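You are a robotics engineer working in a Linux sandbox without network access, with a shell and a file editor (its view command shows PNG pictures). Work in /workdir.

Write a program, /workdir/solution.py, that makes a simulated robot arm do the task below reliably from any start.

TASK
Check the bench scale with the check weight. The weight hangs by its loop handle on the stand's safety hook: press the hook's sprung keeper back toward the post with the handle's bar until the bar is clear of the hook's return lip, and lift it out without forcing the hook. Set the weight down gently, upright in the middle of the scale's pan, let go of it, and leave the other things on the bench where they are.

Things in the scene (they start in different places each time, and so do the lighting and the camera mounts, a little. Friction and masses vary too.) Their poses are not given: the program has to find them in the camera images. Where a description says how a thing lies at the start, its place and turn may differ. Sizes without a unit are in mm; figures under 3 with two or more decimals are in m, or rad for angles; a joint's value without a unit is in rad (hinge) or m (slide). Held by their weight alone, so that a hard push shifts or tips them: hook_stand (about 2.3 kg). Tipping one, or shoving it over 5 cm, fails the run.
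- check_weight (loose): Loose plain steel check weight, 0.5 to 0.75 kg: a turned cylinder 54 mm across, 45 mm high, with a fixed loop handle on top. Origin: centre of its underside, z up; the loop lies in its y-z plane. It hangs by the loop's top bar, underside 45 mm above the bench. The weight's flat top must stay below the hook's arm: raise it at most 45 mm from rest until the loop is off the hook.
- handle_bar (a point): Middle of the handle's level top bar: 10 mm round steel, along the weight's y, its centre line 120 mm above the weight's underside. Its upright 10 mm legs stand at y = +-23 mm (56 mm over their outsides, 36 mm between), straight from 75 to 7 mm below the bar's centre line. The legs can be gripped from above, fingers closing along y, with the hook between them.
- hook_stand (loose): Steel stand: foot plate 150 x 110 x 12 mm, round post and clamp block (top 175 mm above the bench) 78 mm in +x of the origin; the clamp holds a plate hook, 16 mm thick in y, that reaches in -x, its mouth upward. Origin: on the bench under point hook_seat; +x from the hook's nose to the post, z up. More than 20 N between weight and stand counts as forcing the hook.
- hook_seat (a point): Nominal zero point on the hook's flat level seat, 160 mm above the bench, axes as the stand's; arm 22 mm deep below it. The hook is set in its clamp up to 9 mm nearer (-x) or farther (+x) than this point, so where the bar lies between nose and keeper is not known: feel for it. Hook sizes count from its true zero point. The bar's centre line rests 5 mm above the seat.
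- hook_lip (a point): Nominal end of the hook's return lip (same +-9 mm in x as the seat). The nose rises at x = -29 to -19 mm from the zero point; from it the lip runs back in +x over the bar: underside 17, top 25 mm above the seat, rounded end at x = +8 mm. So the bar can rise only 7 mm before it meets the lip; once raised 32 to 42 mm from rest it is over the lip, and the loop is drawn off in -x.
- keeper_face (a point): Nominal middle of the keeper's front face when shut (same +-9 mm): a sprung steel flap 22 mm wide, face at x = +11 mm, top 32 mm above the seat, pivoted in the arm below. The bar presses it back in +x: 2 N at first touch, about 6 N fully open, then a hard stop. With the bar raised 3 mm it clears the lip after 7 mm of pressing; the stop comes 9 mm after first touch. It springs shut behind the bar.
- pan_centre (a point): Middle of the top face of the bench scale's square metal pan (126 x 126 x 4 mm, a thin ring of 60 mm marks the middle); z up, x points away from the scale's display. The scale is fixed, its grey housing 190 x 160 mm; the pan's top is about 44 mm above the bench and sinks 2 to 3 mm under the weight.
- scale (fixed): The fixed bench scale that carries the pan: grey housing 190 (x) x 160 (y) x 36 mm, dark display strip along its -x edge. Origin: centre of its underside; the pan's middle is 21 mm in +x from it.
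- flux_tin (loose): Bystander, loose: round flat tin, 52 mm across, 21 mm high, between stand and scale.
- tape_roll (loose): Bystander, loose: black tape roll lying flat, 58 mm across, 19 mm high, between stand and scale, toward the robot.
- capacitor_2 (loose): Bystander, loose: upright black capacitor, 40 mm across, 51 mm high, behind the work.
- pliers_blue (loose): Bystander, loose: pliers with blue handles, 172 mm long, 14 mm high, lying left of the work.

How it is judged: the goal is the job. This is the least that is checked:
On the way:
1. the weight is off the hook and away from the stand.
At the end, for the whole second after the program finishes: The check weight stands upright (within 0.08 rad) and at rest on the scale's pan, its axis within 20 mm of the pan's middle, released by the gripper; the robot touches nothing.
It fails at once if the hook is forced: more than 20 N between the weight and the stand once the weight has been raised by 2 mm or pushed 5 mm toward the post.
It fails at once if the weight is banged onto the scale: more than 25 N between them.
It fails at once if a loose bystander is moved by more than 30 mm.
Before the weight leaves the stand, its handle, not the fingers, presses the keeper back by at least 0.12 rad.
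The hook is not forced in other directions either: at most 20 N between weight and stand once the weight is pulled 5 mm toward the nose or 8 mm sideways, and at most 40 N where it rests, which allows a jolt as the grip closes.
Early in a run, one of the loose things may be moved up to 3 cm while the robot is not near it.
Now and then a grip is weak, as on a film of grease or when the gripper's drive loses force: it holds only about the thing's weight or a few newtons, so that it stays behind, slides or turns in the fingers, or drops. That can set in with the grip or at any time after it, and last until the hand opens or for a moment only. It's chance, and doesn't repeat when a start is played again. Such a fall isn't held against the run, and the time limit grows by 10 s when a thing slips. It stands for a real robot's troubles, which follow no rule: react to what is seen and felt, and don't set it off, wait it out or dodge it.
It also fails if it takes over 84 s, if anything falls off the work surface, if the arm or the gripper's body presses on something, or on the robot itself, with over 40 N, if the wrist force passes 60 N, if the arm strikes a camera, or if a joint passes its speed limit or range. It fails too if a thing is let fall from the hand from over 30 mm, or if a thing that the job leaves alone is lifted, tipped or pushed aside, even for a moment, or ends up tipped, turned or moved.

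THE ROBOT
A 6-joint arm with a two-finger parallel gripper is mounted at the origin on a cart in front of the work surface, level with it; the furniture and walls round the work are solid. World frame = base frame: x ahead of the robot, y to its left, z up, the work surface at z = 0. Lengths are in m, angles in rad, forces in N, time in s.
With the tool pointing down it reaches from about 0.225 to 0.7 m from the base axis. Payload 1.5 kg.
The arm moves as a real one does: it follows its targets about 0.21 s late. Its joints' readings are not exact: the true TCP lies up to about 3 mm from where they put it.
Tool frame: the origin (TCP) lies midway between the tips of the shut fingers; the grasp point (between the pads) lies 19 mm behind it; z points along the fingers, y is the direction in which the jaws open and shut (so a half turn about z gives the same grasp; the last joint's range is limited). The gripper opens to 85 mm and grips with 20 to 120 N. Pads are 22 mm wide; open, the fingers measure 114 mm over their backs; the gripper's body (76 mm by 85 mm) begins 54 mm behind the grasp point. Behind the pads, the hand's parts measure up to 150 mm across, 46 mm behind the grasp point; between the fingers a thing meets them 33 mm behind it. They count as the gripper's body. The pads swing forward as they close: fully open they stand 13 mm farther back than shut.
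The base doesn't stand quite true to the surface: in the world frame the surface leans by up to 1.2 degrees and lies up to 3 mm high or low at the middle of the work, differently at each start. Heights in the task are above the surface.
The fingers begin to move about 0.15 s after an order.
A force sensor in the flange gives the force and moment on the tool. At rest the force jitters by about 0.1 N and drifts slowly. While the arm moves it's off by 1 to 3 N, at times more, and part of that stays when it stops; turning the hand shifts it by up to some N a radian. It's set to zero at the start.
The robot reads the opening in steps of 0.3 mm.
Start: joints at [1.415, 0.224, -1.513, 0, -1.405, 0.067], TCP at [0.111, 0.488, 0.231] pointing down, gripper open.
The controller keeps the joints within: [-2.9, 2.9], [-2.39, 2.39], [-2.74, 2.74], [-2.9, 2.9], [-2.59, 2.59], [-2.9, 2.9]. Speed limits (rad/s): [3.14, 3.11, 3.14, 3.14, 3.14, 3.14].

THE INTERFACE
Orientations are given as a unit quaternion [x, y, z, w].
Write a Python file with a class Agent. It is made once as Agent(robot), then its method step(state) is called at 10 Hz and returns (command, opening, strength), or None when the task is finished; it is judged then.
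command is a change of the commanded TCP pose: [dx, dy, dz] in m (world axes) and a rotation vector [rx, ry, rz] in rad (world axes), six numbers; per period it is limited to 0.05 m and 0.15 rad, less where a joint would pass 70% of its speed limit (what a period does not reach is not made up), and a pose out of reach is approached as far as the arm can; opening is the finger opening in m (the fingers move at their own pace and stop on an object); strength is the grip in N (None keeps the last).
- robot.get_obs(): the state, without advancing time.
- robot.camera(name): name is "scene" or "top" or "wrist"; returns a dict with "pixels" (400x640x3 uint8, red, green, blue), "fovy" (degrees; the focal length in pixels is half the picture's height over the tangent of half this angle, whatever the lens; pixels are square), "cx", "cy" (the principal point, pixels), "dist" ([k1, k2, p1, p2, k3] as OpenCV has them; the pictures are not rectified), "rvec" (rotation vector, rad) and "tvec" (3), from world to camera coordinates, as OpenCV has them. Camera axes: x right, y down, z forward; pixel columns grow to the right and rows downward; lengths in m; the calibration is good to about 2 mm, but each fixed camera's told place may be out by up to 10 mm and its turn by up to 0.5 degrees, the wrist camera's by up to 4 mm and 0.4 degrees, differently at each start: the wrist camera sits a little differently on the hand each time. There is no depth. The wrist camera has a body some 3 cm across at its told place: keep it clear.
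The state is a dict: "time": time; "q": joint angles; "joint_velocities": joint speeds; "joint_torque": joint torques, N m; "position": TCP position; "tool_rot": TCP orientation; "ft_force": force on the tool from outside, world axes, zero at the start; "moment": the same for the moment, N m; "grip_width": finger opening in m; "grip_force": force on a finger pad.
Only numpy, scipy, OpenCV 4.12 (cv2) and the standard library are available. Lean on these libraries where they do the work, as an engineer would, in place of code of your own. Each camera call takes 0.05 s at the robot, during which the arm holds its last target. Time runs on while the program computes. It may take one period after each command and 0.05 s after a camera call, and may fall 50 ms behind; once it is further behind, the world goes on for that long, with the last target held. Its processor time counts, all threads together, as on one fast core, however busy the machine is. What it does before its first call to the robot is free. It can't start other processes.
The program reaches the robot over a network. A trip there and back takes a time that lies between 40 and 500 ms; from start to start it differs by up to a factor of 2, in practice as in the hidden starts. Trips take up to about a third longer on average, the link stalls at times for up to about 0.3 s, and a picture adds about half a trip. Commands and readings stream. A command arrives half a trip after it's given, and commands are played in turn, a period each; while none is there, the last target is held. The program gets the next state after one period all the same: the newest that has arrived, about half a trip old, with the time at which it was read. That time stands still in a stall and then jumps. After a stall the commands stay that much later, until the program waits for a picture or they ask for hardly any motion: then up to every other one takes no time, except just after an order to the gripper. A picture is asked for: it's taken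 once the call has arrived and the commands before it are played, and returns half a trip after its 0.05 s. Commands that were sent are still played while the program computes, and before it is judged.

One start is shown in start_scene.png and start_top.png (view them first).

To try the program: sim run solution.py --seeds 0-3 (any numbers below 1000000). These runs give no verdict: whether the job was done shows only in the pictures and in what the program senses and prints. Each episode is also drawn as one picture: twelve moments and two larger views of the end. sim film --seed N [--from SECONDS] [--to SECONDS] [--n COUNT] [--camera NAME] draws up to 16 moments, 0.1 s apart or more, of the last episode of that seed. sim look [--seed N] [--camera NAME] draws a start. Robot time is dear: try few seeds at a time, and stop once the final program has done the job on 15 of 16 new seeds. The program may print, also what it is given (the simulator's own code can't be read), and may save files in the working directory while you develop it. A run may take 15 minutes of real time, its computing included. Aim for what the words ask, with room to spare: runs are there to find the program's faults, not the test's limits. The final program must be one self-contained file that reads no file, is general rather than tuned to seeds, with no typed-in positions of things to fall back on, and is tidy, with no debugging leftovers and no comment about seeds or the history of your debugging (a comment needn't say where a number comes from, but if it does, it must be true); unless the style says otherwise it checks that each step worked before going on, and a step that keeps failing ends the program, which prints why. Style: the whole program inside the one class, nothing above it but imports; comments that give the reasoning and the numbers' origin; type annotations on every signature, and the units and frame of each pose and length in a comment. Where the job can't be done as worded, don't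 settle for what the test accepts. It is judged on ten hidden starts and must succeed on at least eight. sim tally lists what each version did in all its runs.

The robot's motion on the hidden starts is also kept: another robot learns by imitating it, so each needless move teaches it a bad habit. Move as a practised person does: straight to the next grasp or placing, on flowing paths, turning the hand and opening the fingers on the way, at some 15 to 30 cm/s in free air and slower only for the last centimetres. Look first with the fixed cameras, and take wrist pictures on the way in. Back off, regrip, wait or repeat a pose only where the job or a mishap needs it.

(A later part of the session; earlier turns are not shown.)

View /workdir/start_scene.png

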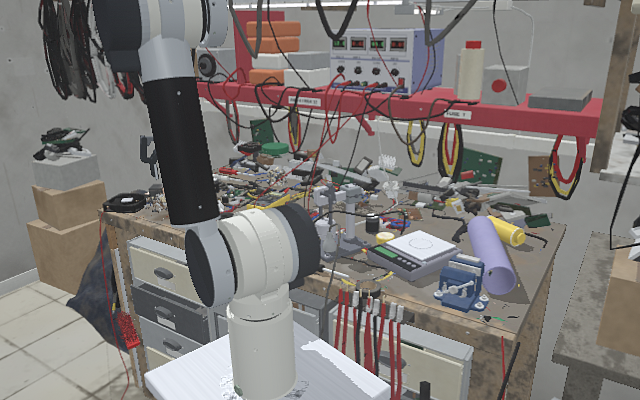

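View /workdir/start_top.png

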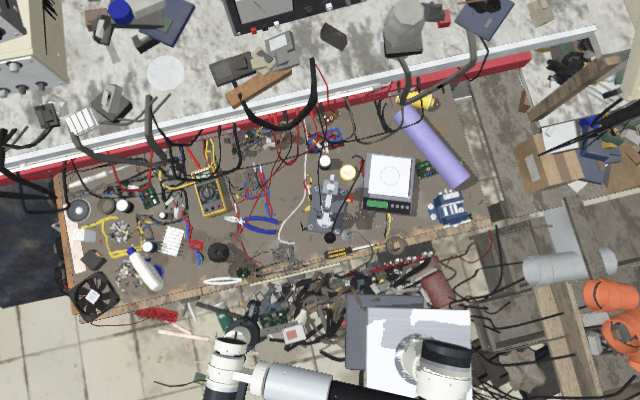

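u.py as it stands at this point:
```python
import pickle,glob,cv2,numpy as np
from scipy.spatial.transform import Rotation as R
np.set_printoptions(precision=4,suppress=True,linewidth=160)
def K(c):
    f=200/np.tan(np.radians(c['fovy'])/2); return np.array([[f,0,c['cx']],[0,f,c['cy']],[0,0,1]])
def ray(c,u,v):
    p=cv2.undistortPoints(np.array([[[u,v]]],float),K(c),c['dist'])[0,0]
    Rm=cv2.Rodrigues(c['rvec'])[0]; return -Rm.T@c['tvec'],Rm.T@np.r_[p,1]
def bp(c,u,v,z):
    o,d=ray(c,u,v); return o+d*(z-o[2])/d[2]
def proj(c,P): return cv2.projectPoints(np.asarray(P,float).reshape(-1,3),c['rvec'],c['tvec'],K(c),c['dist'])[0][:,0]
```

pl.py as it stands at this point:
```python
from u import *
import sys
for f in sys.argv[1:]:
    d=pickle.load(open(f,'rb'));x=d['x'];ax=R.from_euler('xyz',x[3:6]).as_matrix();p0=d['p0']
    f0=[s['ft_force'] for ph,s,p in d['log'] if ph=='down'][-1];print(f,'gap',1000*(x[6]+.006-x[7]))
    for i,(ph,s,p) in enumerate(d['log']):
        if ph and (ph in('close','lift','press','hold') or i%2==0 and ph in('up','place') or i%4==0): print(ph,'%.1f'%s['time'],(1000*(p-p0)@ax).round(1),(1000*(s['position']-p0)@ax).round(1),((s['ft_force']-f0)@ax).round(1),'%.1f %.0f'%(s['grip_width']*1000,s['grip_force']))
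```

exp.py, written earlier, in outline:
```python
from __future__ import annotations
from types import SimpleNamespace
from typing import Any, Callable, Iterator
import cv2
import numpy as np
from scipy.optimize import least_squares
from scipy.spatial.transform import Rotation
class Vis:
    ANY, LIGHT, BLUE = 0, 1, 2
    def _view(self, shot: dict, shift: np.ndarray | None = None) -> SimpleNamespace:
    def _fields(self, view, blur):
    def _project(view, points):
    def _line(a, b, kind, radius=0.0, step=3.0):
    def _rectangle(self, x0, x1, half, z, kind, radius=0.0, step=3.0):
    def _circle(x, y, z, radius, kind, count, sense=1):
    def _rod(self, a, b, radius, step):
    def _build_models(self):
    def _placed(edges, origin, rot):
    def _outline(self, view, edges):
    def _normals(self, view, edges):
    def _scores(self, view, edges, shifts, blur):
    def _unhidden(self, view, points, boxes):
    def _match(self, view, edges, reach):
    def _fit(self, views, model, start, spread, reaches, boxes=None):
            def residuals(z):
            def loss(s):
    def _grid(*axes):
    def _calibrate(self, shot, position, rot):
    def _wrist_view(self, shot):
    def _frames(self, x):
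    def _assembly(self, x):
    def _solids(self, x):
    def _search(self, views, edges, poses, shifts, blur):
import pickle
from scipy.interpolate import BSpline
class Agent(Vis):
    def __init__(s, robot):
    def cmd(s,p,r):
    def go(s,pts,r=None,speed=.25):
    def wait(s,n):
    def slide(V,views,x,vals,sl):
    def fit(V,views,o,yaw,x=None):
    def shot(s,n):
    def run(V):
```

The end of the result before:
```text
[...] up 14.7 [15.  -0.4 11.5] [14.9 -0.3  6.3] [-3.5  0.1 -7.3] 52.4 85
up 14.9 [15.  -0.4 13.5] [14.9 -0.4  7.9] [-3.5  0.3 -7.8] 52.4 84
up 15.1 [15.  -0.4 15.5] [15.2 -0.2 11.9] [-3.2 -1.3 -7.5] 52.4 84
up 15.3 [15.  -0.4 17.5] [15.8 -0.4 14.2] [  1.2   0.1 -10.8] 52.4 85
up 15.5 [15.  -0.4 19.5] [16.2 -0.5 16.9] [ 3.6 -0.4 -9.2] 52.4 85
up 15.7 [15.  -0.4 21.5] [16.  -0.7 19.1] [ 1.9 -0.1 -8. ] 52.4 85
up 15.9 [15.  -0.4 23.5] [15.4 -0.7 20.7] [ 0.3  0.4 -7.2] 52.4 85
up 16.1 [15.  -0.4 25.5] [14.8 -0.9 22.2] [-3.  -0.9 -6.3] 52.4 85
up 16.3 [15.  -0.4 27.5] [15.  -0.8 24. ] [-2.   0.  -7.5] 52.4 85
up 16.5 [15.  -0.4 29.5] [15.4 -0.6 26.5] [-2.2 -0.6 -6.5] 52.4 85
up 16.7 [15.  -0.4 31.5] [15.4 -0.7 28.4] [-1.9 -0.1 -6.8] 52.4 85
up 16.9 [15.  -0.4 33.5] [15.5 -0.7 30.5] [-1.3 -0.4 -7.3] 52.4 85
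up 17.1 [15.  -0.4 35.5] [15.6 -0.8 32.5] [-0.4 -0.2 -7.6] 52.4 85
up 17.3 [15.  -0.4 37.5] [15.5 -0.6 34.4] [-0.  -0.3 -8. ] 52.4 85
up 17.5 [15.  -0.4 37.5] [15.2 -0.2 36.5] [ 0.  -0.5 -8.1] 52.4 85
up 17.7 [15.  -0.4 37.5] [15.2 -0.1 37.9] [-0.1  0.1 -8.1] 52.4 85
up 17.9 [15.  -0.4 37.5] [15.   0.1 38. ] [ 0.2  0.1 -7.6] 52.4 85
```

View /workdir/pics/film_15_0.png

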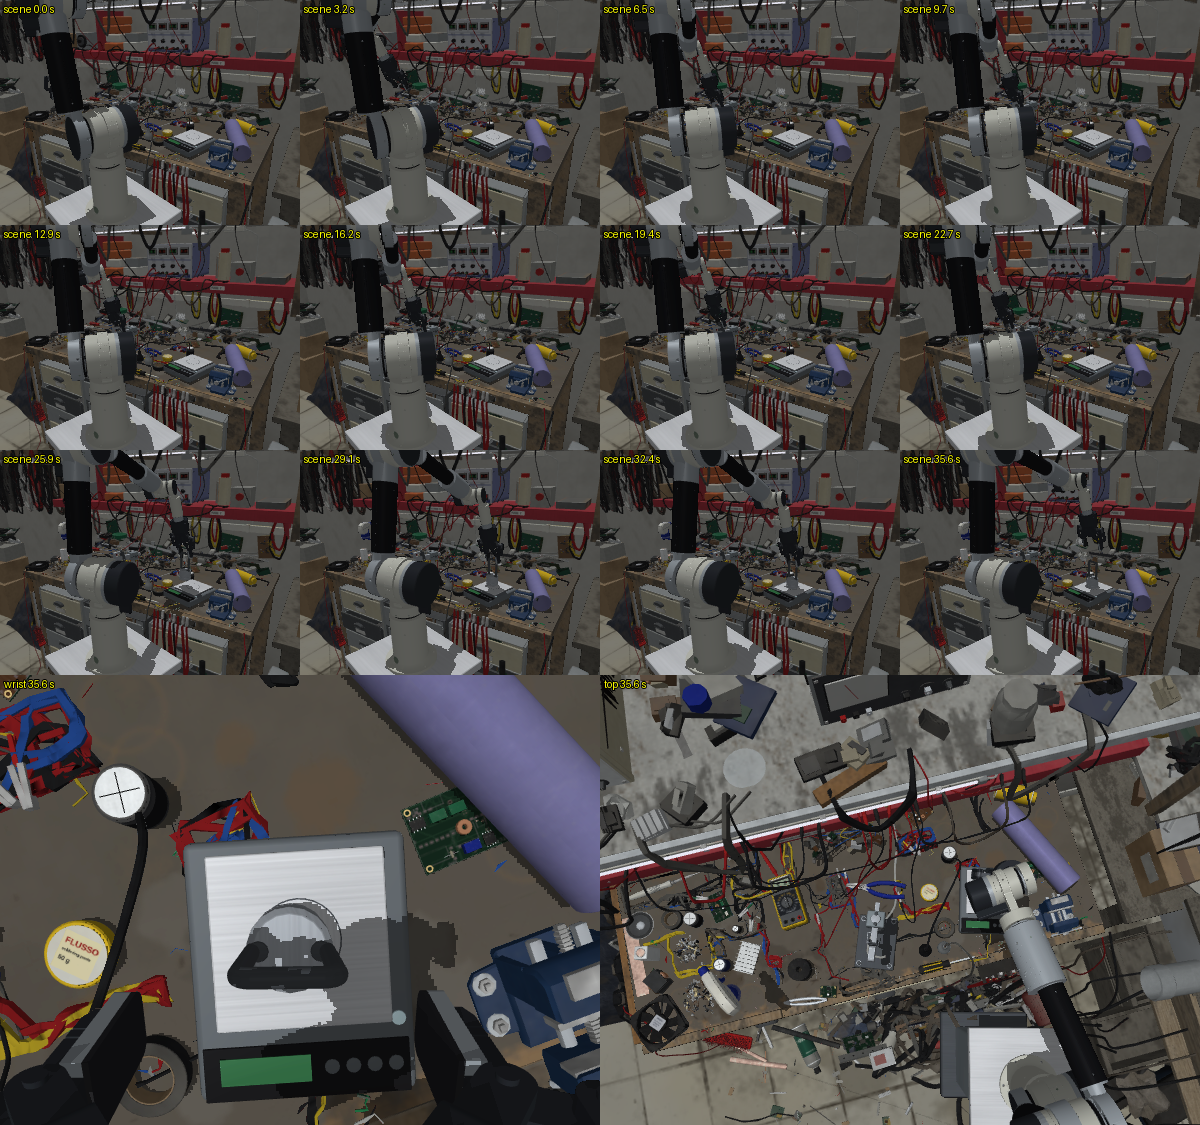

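```bash
cd /workdir; python3 - <<'E'
from u import *
D=[pickle.load(open(f,'rb')) for f in sorted(glob.glob('d/exp_*'))]
cv2.imwrite('a.png',np.vstack([np.hstack([d[k]['pixels'][:,80:560] for k in 'apuc']) for d in D])[...,::-1])
E
sim film --seed 1 --from 5.5 --to 17 --n 16 --camera wrist; python3 pl.py d/exp_66172.pkl | grep -E "gap|close|lift|press|hold|up" | awk 'NR%2==1'
```

View /workdir/a.png

```text
picture: /workdir/pics/part_0_1.png
d/exp_66172.pkl gap 7.255518408711062
close 7.0 [0. 0. 0.] [0.1 0.3 0.7] [ 0.  -0.1  0.2] 85.0 0
close 7.2 [0. 0. 0.] [0.1 0.3 0.6] [0.  0.1 0.2] 80.5 0
close 7.4 [0. 0. 0.] [0.4 0.3 1.1] [-5.9 -0.9 21.3] 52.7 81
close 7.6 [0. 0. 0.] [0.9 0.2 1.2] [-1.9  1.  16. ] 52.4 81
close 7.8 [0. 0. 0.] [0.9 0.2 1.2] [-1.4  1.1 15.8] 52.4 81
close 8.0 [0. 0. 0.] [0.9 0.2 1.2] [-1.4  0.9 15.9] 52.4 81
close 8.2 [0. 0. 0.] [0.9 0.2 1.2] [-1.3  0.9 15.7] 52.4 81
lift 8.4 [0.  0.5 2.6] [0.9 0.2 1.2] [-1.4  1.  15.6] 52.4 81
lift 8.6 [0.  0.6 3.5] [0.9 0.2 1.2] [-1.1  1.  15.1] 52.4 81
lift 8.8 [0.  0.6 3.5] [1.  0.  1.2] [-0.6  2.8 14.9] 52.4 81
lift 9.0 [0.  0.6 3.5] [ 1.  -0.   1.1] [ 1.2  2.8 17.1] 52.4 81
lift 9.2 [0.  0.6 3.5] [ 1.  -0.   1.1] [ 1.2  3.  17.4] 52.4 81
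press 9.4 [1.  0.6 3.5] [ 1.  -0.   1.1] [ 1.   2.7 17.6] 52.4 81
press 9.6 [3.  0.6 3.5] [ 1.  -0.   1.1] [ 0.9  2.7 17.6] 52.4 81
press 9.8 [5.  0.6 3.5] [ 1.2 -0.1  1.3] [-2.   1.3 10.7] 52.4 81
press 10.0 [6.3 0.6 3.5] [ 1.9 -0.5  1.5] [-0.4 -0.6 -0.8] 52.4 83
press 10.2 [6.9 0.6 3.5] [ 4. -0.  2.] [ 0.1 -0.1 -5.7] 52.4 84
press 10.4 [7.5 0.6 3.5] [6.  0.6 3.3] [-0.2 -0.3 -5.7] 52.4 84
press 10.6 [8.1 0.6 3.5] [6.7 0.8 3.8] [-0.6 -0.5 -5.9] 52.4 84
press 10.8 [8.7 0.6 3.5] [6.9 0.8 3.7] [-2.3 -0.3 -5.3] 52.4 84
press 11.0 [9.3 0.6 3.5] [7.8 0.9 3.9] [-2.4 -0.8 -4.9] 52.4 84
press 11.2 [9.9 0.6 3.5] [8.6 0.9 4. ] [-2.8 -0.5 -4.7] 52.4 84
press 11.4 [10.5  0.6  3.5] [9.4 1.  4.1] [-3.4 -0.8 -4.3] 52.4 84
press 11.6 [11.1  0.6  3.5] [9.7 0.9 4. ] [-3.5 -0.6 -4.3] 52.4 84
press 11.8 [11.7  0.6  3.5] [10.4  1.   4. ] [-3.4 -0.4 -3.8] 52.4 84
press 12.0 [12.3  0.6  3.5] [11.2  1.   4.1] [-3.4 -0.4 -3.3] 52.4 84
press 12.2 [12.9  0.6  3.5] [11.6  0.9  4.1] [-3.7  0.1 -3.8] 52.4 84
press 12.4 [13.5  0.6  3.5] [12.3  0.9  4.1] [-3.9 -0.  -3.4] 52.4 84
press 12.6 [14.1  0.6  3.5] [12.8  0.9  4. ] [-4.   0.  -3.3] 52.4 84
press 12.8 [14.7  0.6  3.5] [13.4  1.   4.1] [-4.6 -0.1 -2.9] 52.4 84
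press 13.0 [15.3  0.6  3.5] [14.1  1.   4.1] [-5.3 -0.5 -2.4] 52.4 84
press 13.2 [15.9  0.6  3.5] [14.8  0.9  4.2] [-5.2 -0.2 -2.2] 52.4 84
press 13.4 [16.5  0.6  3.5] [15.3  0.9  4.2] [-5.4 -0.2 -2. ] 52.4 84
press 13.6 [17.1  0.6  3.5] [15.9  0.9  4.3] [-6.  -0.2 -1.8] 52.4 84
press 13.8 [17.7  0.6  3.5] [16.5  1.   4.3] [-5.4 -0.2 -1.7] 52.4 85
press 14.0 [18.3  0.6  3.5] [17.1  0.9  4.2] [-4.6 -0.  -3.3] 52.4 84
press 14.2 [18.9  0.6  3.5] [17.7  0.9  4. ] [-4.4  0.1 -3.3] 52.4 84
press 14.4 [19.5  0.6  3.5] [18.2  0.9  4. ] [-4.6  0.3 -3.3] 52.4 84
press 14.6 [20.1  0.6  3.5] [18.9  0.9  4. ] [-4.7  0.5 -3.4] 52.4 84
hold 14.8 [20.4  0.6  3.5] [19.6  0.9  4. ] [-4.7  0.5 -3.9] 52.4 84
hold 15.0 [20.4  0.6  3.5] [19.9  0.9  4. ] [-4.9  0.  -3.7] 52.4 84
hold 15.2 [20.4  0.6  3.5] [20.3  0.8  4. ] [-5.2  0.6 -4.1] 52.4 84
hold 15.4 [20.4  0.6  3.5] [20.3  0.9  4. ] [-5.1  0.5 -4.1] 52.4 84
up 15.9 [20.4  0.6  4.5] [20.3  0.9  4. ] [-5.1  0.4 -4.1] 52.4 84
up 16.3 [20.4  0.6  8.5] [20.6  1.   4.5] [-4.5  0.3 -4.7] 52.4 84
up 16.7 [20.4  0.6 12.5] [20.   0.7  6.3] [-3.7 -0.3 -5.4] 52.4 84
up 17.1 [20.4  0.6 16.5] [20.6  0.8 12.8] [-2.7 -0.2 -6.4] 52.4 84
up 17.5 [20.4  0.6 20.5] [20.6  0.8 17. ] [-2.   0.2 -6.4] 52.4 84
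up 17.9 [20.4  0.6 24.5] [20.6  0.9 21. ] [-2.1 -0.3 -5.8] 52.4 84
up 18.3 [20.4  0.6 28.5] [20.4  0.9 24.9] [-1.1  0.5 -5.2] 52.4 84
up 18.7 [20.4  0.6 32.5] [20.6  0.8 29. ] [-1.   0.5 -5. ] 52.4 84
up 19.1 [20.4  0.6 36.5] [20.7  0.9 33. ] [ 0.   0.1 -6. ] 52.4 84
up 19.5 [20.4  0.6 37.5] [20.5  0.9 36.9] [ 0.2  0.4 -6.1] 52.4 84
```

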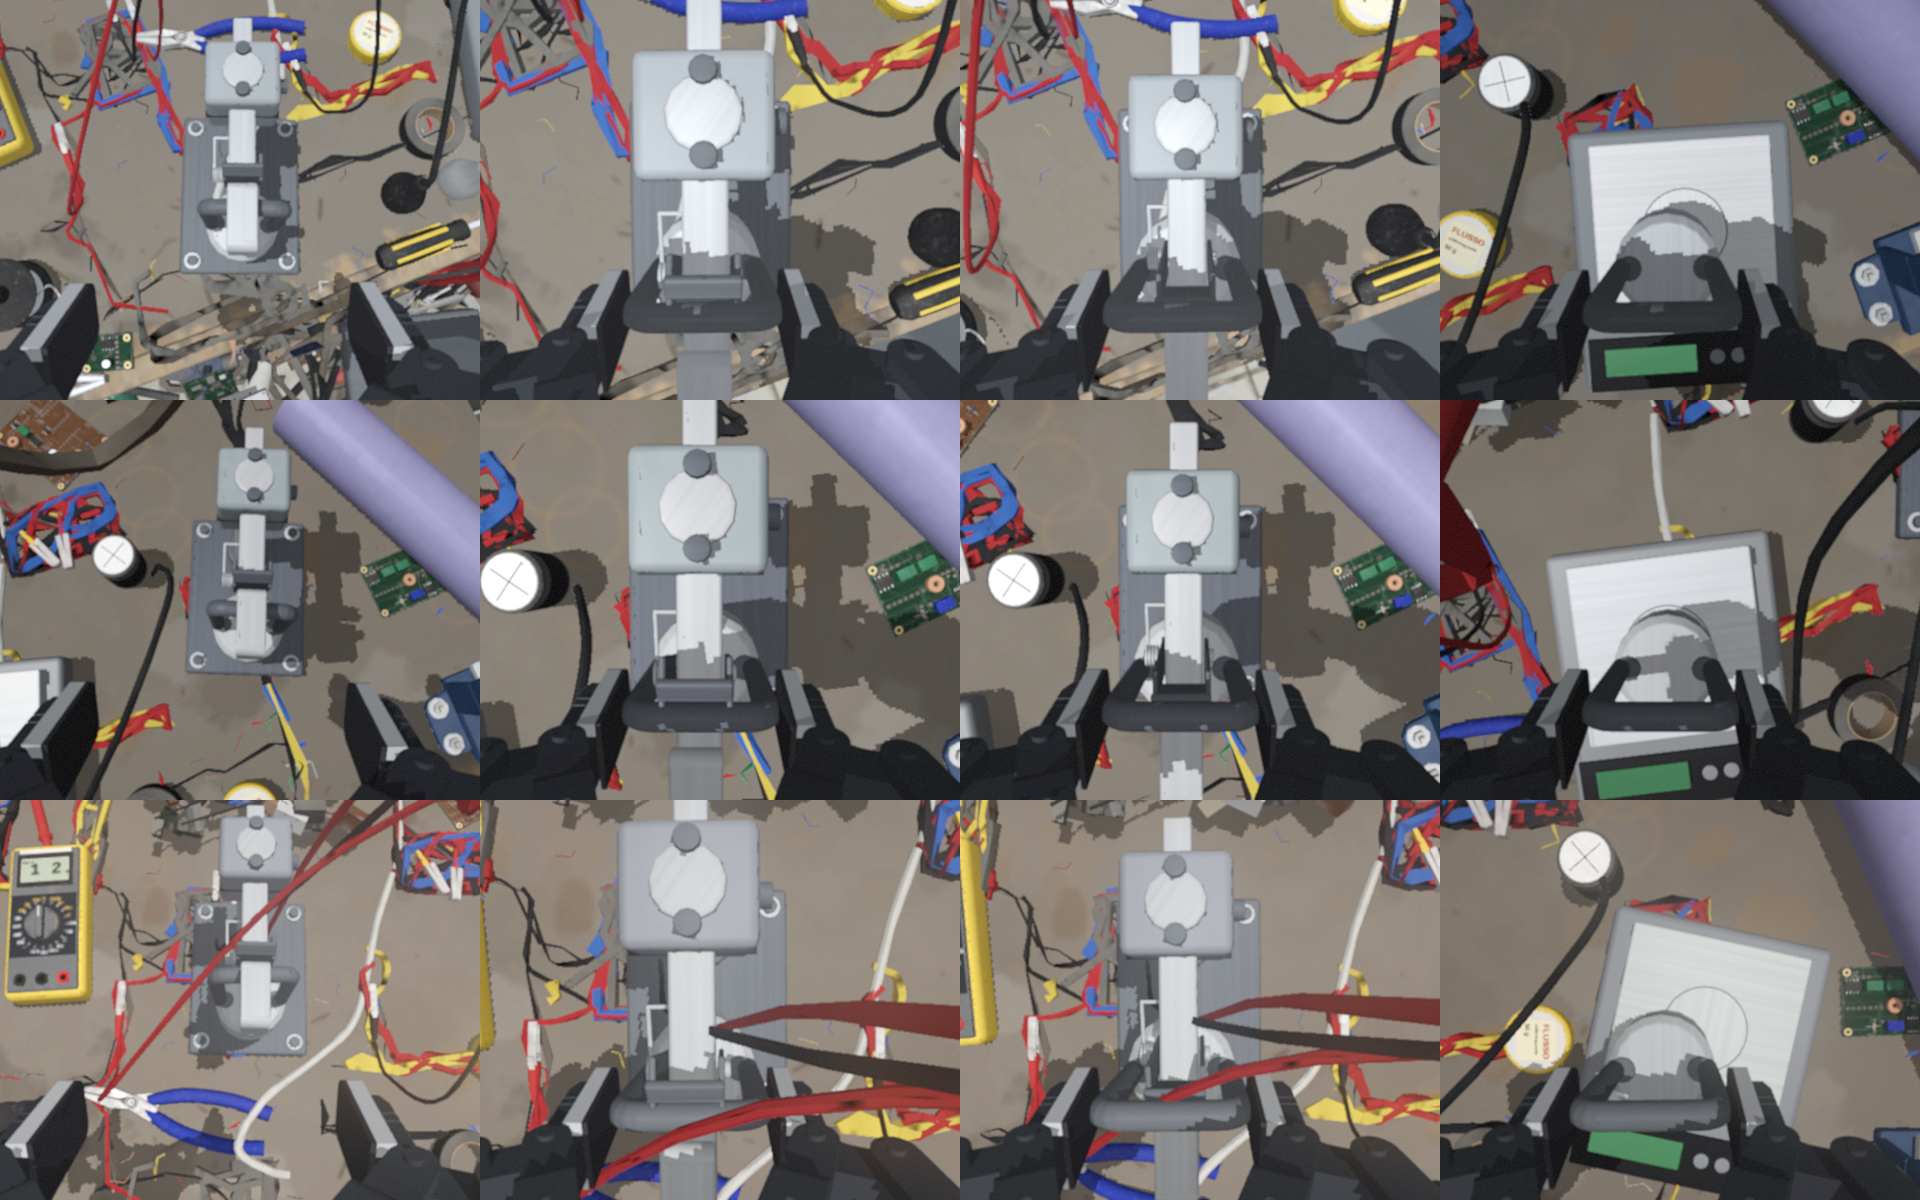

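```bash
cd /workdir; cat > t4.py <<'E'
from u import *
from exp import *
V=Agent(None)
n0=len(V.stand);n1=n0+len(V.hook)
for f in sorted(glob.glob('d/exp_*')):
    d=pickle.load(open(f,'rb'));st=d['st0'];V._calibrate(d['w0'],st['position'],R.from_quat(st['tool_rot']).as_matrix())
    x=d['x'];F=V._frames(x);ax=F[0][1];print(f,x*1000)
    for k in 'bpuc':
        v=V._wrist_view(d[k])
        if k!='c':
            e=V.stand[104+64:];a=np.arange(-.012,.012,.0005);g=V._grid(a,a,[-.002,0,.002])
            S=V._scores(v,V._placed(e,*F[0]),g@ax.T,1.);s0=g[S.argmax()]
            y,good,ins=V._fit([v],lambda p:V._placed(e,F[0][0]+ax@p[:3],ax@R.from_euler('z',p[3]).as_matrix()),np.r_[s0,0],np.array([.003,.003,.003,.03]),(3,1.5))
            print(k,'clamp shift',y*1000,good.mean())
        if k!='b':
            bar=v.tool-v.tool_rot[:,2]*.02;W=V.weight-[0,0,.12,0,0,0,0,0];Z=R.from_euler('z',x[5])
            a=np.arange(-.008,.008,.001);g=V._grid(a,a,a);ps=np.arange(-.2,.21,.025)
            S=V._search([v],W,[(bar,(Z*R.from_euler('y',p)).as_matrix()) for p in ps],g@ax.T,1.);i,j=np.unravel_index(S.argmax(),S.shape)
            y,good,ins=V._fit([v],lambda p:V._placed(W,bar+ax@p[:3],(Z*R.from_euler('xyz',p[3:])).as_matrix()),np.r_[g[j],0,ps[i],0],np.array([.003,.003,.003,.03,.05,.05]),(3,1.5))
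            print(k,'  weight in hand',y*1000,good.mean(),'bar rel hook0',1000*(bar+ax@y[:3]-F[1][0])@ax)
E
python3 t4.py
```

View /workdir/pics/part_0_1.png

```text
d/exp_25147.pkl [346.5482 421.0296   3.7048  10.5023 -10.3654 -88.8152   0.1162  -2.8122  -0.7792 -27.1593]
b clamp shift [ 0.0061 -0.8064  0.5078  8.7001] 0.631578947368421
p clamp shift [ 6.0143 -1.0649 -0.1603  5.6141] 0.5789473684210527
p   weight in hand [ -0.7849   0.1606  -2.6601   3.448  -22.0402  11.2624] 0.4817073170731707 bar rel hook0 [ 18.2384   0.3803 166.363 ]
u clamp shift [ 6.1561 -1.1501  0.4271  4.7079] 0.5263157894736842
u   weight in hand [-0.7001  0.1058 -2.8327  4.9516 -9.3771 10.2979] 0.573170731707317 bar rel hook0 [ 18.6562   0.0335 200.1846]
c   weight in hand [ -1.0176  -0.0089  -3.3993   3.4796 -12.6321   3.4592] 0.5975609756097561 bar rel hook0 [ 199.6026 -293.7666  200.0387]
d/exp_66172.pkl [ 561.2717  127.8344   -3.0674    5.4526  -12.6831 -132.8915   -1.2603   -2.5158   -0.6394  -26.1194]
b clamp shift [ 0.0148 -0.3748  0.3769  4.3582] 0.6578947368421053
p clamp shift [ 7.338   0.4736 -1.0258 -2.0024] 0.5263157894736842
p   weight in hand [ -0.9669  -0.0167  -2.9373   2.5585 -16.5844  -4.6487] 0.5853658536585366 bar rel hook0 [ 18.1001   0.0795 166.064 ]
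u clamp shift [ 7.5917  0.0739 -1.0419 -2.7303] 0.5526315789473685
u   weight in hand [-0.7678 -0.0536 -2.9476  5.3835 -5.2462 -6.2873] 0.5609756097560976 bar rel hook0 [ 18.4224  -0.0045 200.068 ]
c   weight in hand [ -2.192   -0.1626  -6.8092   7.7815 -38.2687   0.4349] 0.5426829268292683 bar rel hook0 [-106.2132  230.4164  195.2254]
d/exp_92788.pkl [472.9402 463.3823  -1.1389  -1.7027   8.0848 277.1206  -6.4521  -2.3273   0.3784  26.2214]
b clamp shift [ 0.1235 -0.3678 -0.143   3.2914] 0.5526315789473685
p clamp shift [ 8.9944 -0.0543 -1.5367  7.8597] 0.5789473684210527
p   weight in hand [-0.4453  0.2223 -1.2376 -4.988  -1.9656 18.552 ] 0.4573170731707317 bar rel hook0 [ 18.8037   0.5964 167.8245]
u clamp shift [ 9.1694  0.1821 -1.3348  0.1187] 0.5657894736842105
u   weight in hand [-0.4242  0.2661 -1.4364 -4.3664  6.8781 16.3794] 0.4878048780487805 bar rel hook0 [ 18.7043   0.8435 201.5418]
c   weight in hand [-0.1242  0.3933 -0.5521 -8.5947  8.037  15.6856] 0.6158536585365854 bar rel hook0 [ -35.5286 -336.764   203.0415]
```

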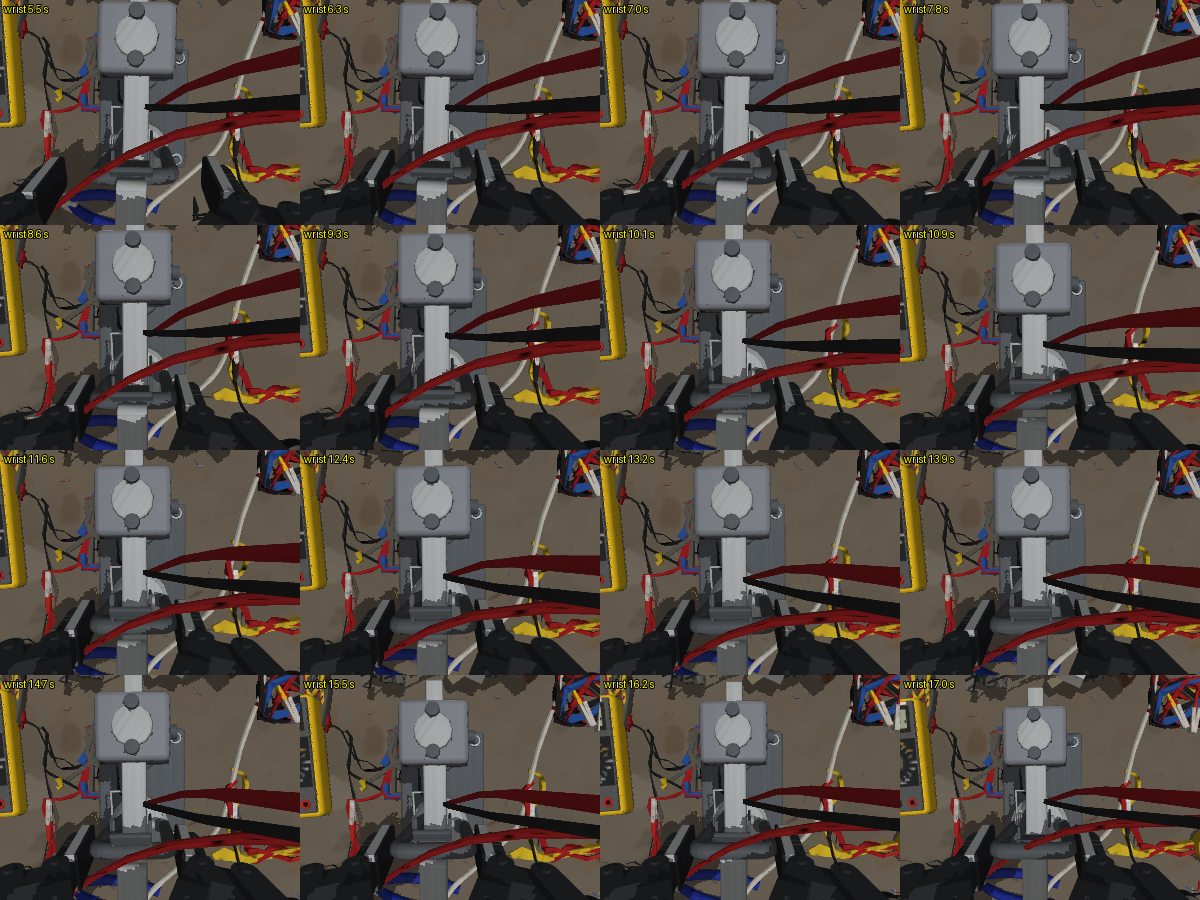

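```bash
cd /workdir; python3 pl.py d/exp_92788.pkl | grep close; cat > t5.py <<'E'
from u import *
from exp import *
V=Agent(None)
n0=len(V.stand);n1=n0+len(V.hook)
acc=[]
for f in sorted(glob.glob('d/exp_*')+glob.glob('d/app_*')):
    d=pickle.load(open(f,'rb'));st=d['st0'];V._calibrate(d['w0'],st['position'],R.from_quat(st['tool_rot']).as_matrix())
    vs=[V._wrist_view(d[k]) for k in 'ab'];x=V.fit(vs[:1],*d['res'][0]);x=V.fit(vs,*d['res'][0],x)
    e=V._assembly(x)
    for v in vs:
        ok,t,n,ins=V._match(v,e,2.5);P=V._outline(v,e)[0];ins&=V._unhidden(v,P,V._solids(x))
        r=((V._project(v,P)-t)*n).sum(1)*((P-v.eye)@v.rot[2])/v.focal*1000
        acc.append((np.where(ok&ins,r,np.nan),ins))
r=np.array([a[0] for a in acc]);ins=np.array([a[1] for a in acc]);E=np.vstack([V.stand,V.hook,V.weight])
i=0
while i<len(E):
    j=i+1
    while j<len(E) and np.linalg.norm(E[j,:3]-E[j-1,:3])<.0062 and E[j,3:6]@E[j-1,3:6]>.65: j+=1
    q=r[:,i:j];q=q[~np.isnan(q)]
    if len(q)>8: print(i,j,(E[i,:3]*1000).round(),(E[j-1,:3]*1000).round(),E[i,3:6].round(1),'outward %.2f iqr %.2f found %.2f'%(np.median(q),np.subtract(*np.percentile(q,[75,25])),len(q)/ins[:,i:j].sum()))
    i=j
E
python3 t5.py
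```

```text
close 5.4 [0. 0. 0.] [0.2 0.3 0.8] [ 0.1 -0.1 -0.3] 85.0 0
close 5.5 [0. 0. 0.] [0.2 0.3 0.7] [ 0.1 -0.2 -0. ] 85.0 0
close 5.6 [0. 0. 0.] [0.2 0.3 0.6] [-0.  -0.  -0.1] 85.0 0
close 5.7 [0. 0. 0.] [0.2 0.2 0.6] [-0.2 -0.1 -0. ] 73.9 0
close 5.8 [0. 0. 0.] [0.2 0.2 0.6] [-0.1 -0.4  0.1] 59.7 0
close 5.9 [0. 0. 0.] [0.6 0.6 1.1] [-2.9  0.1 16.6] 52.7 81
close 6.0 [0. 0. 0.] [0.6 0.6 1.1] [-2.9  0.1 16.7] 52.7 80
close 6.1 [0. 0. 0.] [0.6 0.6 1.1] [-2.4  0.2 16.7] 52.7 80
close 6.2 [0. 0. 0.] [0.6 0.6 1.1] [-2.4  0.2 16.8] 52.7 80
close 6.3 [0. 0. 0.] [0.6 0.6 1.1] [-2.4  0.2 16.7] 52.7 80
close 6.4 [0. 0. 0.] [0.6 0.6 1.1] [-2.3  0.3 16.8] 52.7 80
close 6.5 [0. 0. 0.] [0.5 0.5 0.8] [-0.4  0.9  5.9] 52.4 84
close 6.6 [0. 0. 0.] [0.5 0.5 0.8] [0.5 1.3 1.6] 52.7 79
close 6.7 [0. 0. 0.] [0.5 0.5 0.6] [ 0.5  0.6 -2. ] 53.4 51
[517.0, 343.2, -0.3, 10.1, -10.7, -157.0, -0.0, -3.1, 0.1, -9.3] [0.65, 0.69, 0.6]
[516.9, 343.3, -0.4, 10.2, -9.4, -158.5, -0.2, -3.8, 0.1, 18.1] [0.56, 0.71, 0.55]
[346.9, 421.2, 2.7, 12.0, -6.1, -90.7, -1.3, -3.8, -0.4, -21.7] [0.79, 0.75, 0.57]
[346.8, 421.0, 3.6, 12.0, -5.8, -89.9, -2.5, -3.7, -0.8, -18.5] [0.74, 0.66, 0.53]
[512.6, 346.9, -3.3, 2.0, -2.3, 54.9, -10.7, -7.0, 0.5, 13.1] [0.61, 0.76, 0.51]
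[512.3, 347.0, -3.3, 2.9, -7.0, 53.5, -9.6, -6.3, -0.2, 0.3] [0.49, 0.8, 0.46]
[561.5, 127.2, -4.4, 4.8, -6.7, -131.3, -2.9, -3.6, -0.4, -22.0] [0.6, 0.67, 0.71]
[561.5, 127.5, -4.2, 5.3, -6.4, -132.8, -4.4, -3.7, -0.6, -24.1] [0.53, 0.61, 0.61]
[478.6, 71.8, -8.6, 12.5, -6.1, 181.6, 4.2, -3.2, 2.2, 17.7] [0.73, 0.84, 0.64]
[478.5, 72.1, -7.7, 12.5, -6.0, 180.2, 4.2, -3.4, 2.1, 24.0] [0.68, 0.73, 0.63]
[496.8, 286.5, -0.5, 0.5, 8.7, 30.1, -2.7, -2.8, -0.6, 35.4] [0.72, 0.73, 0.62]
[496.8, 286.6, 0.7, 1.3, 8.6, 29.5, -3.1, -2.9, -1.8, 39.4] [0.68, 0.77, 0.56]
[544.7, 119.8, 1.4, -10.8, 4.1, -242.9, 1.8, -3.1, 1.8, 19.1] [0.79, 0.83, 0.53]
[544.6, 119.8, 1.0, -10.6, 5.4, -243.5, 1.3, -3.1, -0.7, 28.7] [0.76, 0.8, 0.57]
[473.2, 463.5, -1.3, -0.1, 9.9, 274.8, -7.3, -2.5, -4.0, 10.8] [0.78, 0.84, 0.43]
[473.1, 463.4, -1.4, -0.5, 10.8, 276.2, -7.7, -3.2, 0.0, 34.6] [0.69, 0.79, 0.41]
[346.7, 421.1, 3.5, 9.8, -13.3, -88.2, 0.6, -2.3, -1.1, -32.7] [0.78, 0.71, 0.58]
[346.5, 421.0, 3.7, 10.5, -10.4, -88.8, 0.1, -2.8, -0.8, -27.2] [0.74, 0.65, 0.59]
[561.6, 127.7, -3.4, 5.9, -16.1, -132.7, -0.9, -2.0, -0.7, -36.6] [0.78, 0.87, 0.63]
[561.3, 127.8, -3.1, 5.5, -12.7, -132.9, -1.3, -2.5, -0.6, -26.1] [0.74, 0.8, 0.55]
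[473.1, 463.4, -1.2, -2.2, 5.3, 278.3, -5.9, -2.4, 0.4, 0.5] [0.74, 0.81, 0.51]
[472.9, 463.4, -1.1, -1.7, 8.1, 277.1, -6.5, -2.3, 0.4, 26.2] [0.69, 0.69, 0.49]
0 21 [-38.  51.  10.] [-38. -51.  10.] [ 0. -1.  0.] outward -0.09 iqr 0.35 found 0.85
21 50 [-36. -54.  10.] [106. -54.  10.] [1. 0. 0.] outward -0.26 iqr 0.28 found 0.92
50 71 [108. -51.  10.] [108.  51.  10.] [0. 1. 0.] outward -0.58 iqr 0.55 found 0.62
71 100 [106.  54.  10.] [-36.  54.  10.] [-1.  0.  0.] outward -0.32 iqr 0.36 found 0.87
100 108 [-21. -40.  14.] [-21. -46.  14.] [-0.4  0.9  0. ] outward 0.28 iqr 0.59 found 0.80
108 116 [-24. -41.  14.] [-24. -45.  14.] [ 0.4 -0.9  0. ] outward -0.09 iqr 0.93 found 0.84
116 124 [-21.  46.  14.] [-21.  40.  14.] [-0.4  0.9  0. ] outward 0.30 iqr 0.63 found 0.84
124 132 [-24.  45.  14.] [-24.  41.  14.] [ 0.4 -0.9  0. ] outward -0.03 iqr 0.82 found 0.87
132 140 [105. -40.  14.] [105. -46.  14.] [-0.4  0.9  0. ] outward 0.24 iqr 0.51 found 0.80
140 148 [102. -41.  14.] [102. -45.  14.] [ 0.4 -0.9  0. ] outward 0.03 iqr 0.93 found 0.79
148 156 [105.  46.  14.] [105.  40.  14.] [-0.4  0.9  0. ] outward 0.29 iqr 0.52 found 0.77
156 164 [102.  45.  14.] [102.  41.  14.] [ 0.4 -0.9  0. ] outward 0.03 iqr 0.78 found 0.78
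164 177 [ 61.  18. 172.] [ 61. -18. 172.] [ 0. -1.  0.] outward -0.01 iqr 0.33 found 0.96
177 188 [ 63. -19. 172.] [ 93. -19. 172.] [1. 0. 0.] outward 0.24 iqr 0.47 found 0.97
188 201 [ 95. -18. 172.] [ 95.  18. 172.] [0. 1. 0.] outward 0.07 iqr 0.56 found 0.83
201 212 [ 93.  19. 172.] [ 63.  19. 172.] [-1.  0.  0.] outward 0.31 iqr 0.63 found 0.89
212 220 [ 88.   7. 176.] [ 68.   7. 176.] [-0.6  0.8  0. ] outward -0.51 iqr 0.39 found 0.87
220 228 [ 68.  -7. 176.] [ 88.  -7. 176.] [ 0.6 -0.8  0. ] outward -0.56 iqr 0.34 found 0.93
228 236 [ 69.   2. 178.] [ 69.  -2. 178.] [ 0.4 -0.9  0. ] outward -0.37 iqr 0.35 found 0.76
236 244 [ 95.   2. 178.] [ 95.  -2. 178.] [ 0.4 -0.9  0. ] outward -0.40 iqr 0.38 found 0.77
244 257 [ 26.  -8. 160.] [ 62.  -8. 160.] [1. 0. 0.] outward 0.09 iqr 0.30 found 0.90
257 270 [ 62.   8. 160.] [ 26.   8. 160.] [-1.  0.  0.] outward 0.12 iqr 0.40 found 0.93
270 280 [-24.  -8. 185.] [  3.  -8. 185.] [1. 0. 0.] outward 0.07 iqr 0.33 found 0.97
280 290 [  3.   8. 185.] [-24.   8. 185.] [-1.  0.  0.] outward 0.09 iqr 0.26 found 0.94
290 301 [-25.   7. 181.] [-25.  -7. 181.] [ 0. -1.  0.] outward -0.05 iqr 0.41 found 0.88
301 309 [  4.  -7. 181.] [  4.   7. 181.] [0. 1. 0.] outward -0.09 iqr 0.83 found 0.93
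309 317 [121.  -7. 160.] [121.   7. 160.] [0. 1. 0.] outward 0.21 iqr 0.15 found 0.88
317 322 [ 16.   8. 192.] [ 16.  -8. 192.] [ 0. -1.  0.] outward -0.09 iqr 0.83 found 0.95
322 333 [  0.   1. 120.] [  0.  15. 120.] [0. 1. 0.] outward -0.19 iqr 0.56 found 0.82
333 344 [  0.  15. 120.] [  0.   1. 120.] [ 0. -1.  0.] outward -0.26 iqr 0.54 found 0.80
344 357 [  0.  23. 110.] [ 0. 23. 50.] [ 0.  0. -1.] outward -0.10 iqr 0.55 found 0.82
357 370 [ 0. 23. 50.] [  0.  23. 110.] [0. 0. 1.] outward -0.18 iqr 0.50 found 0.83
370 378 [  0.  18. 120.] [  0.  23. 115.] [ 0.  -1.   0.2] outward -0.20 iqr 0.62 found 0.86
378 386 [  0.  17. 120.] [  0.  23. 114.] [ 0.   1.  -0.2] outward -0.01 iqr 0.54 found 0.86
386 397 [  0.  -1. 120.] [  0. -15. 120.] [ 0. -1.  0.] outward -0.27 iqr 0.51 found 0.78
397 408 [  0. -15. 120.] [  0.  -1. 120.] [0. 1. 0.] outward -0.20 iqr 0.57 found 0.77
408 421 [  0. -23. 110.] [  0. -23.  50.] [ 0. -0. -1.] outward -0.06 iqr 0.69 found 0.88
421 434 [  0. -23.  50.] [  0. -23. 110.] [ 0. -0.  1.] outward 0.13 iqr 0.39 found 0.78
434 442 [  0. -18. 120.] [  0. -23. 115.] [0.  1.  0.2] outward 0.02 iqr 0.92 found 0.92
442 450 [  0. -17. 120.] [  0. -23. 114.] [ 0.  -1.  -0.2] outward -0.19 iqr 0.61 found 0.90
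450 486 [27.  2. 44.] [27. -2. 44.] [-0.1  1.   0. ] outward -0.07 iqr 0.80 found 0.68
```

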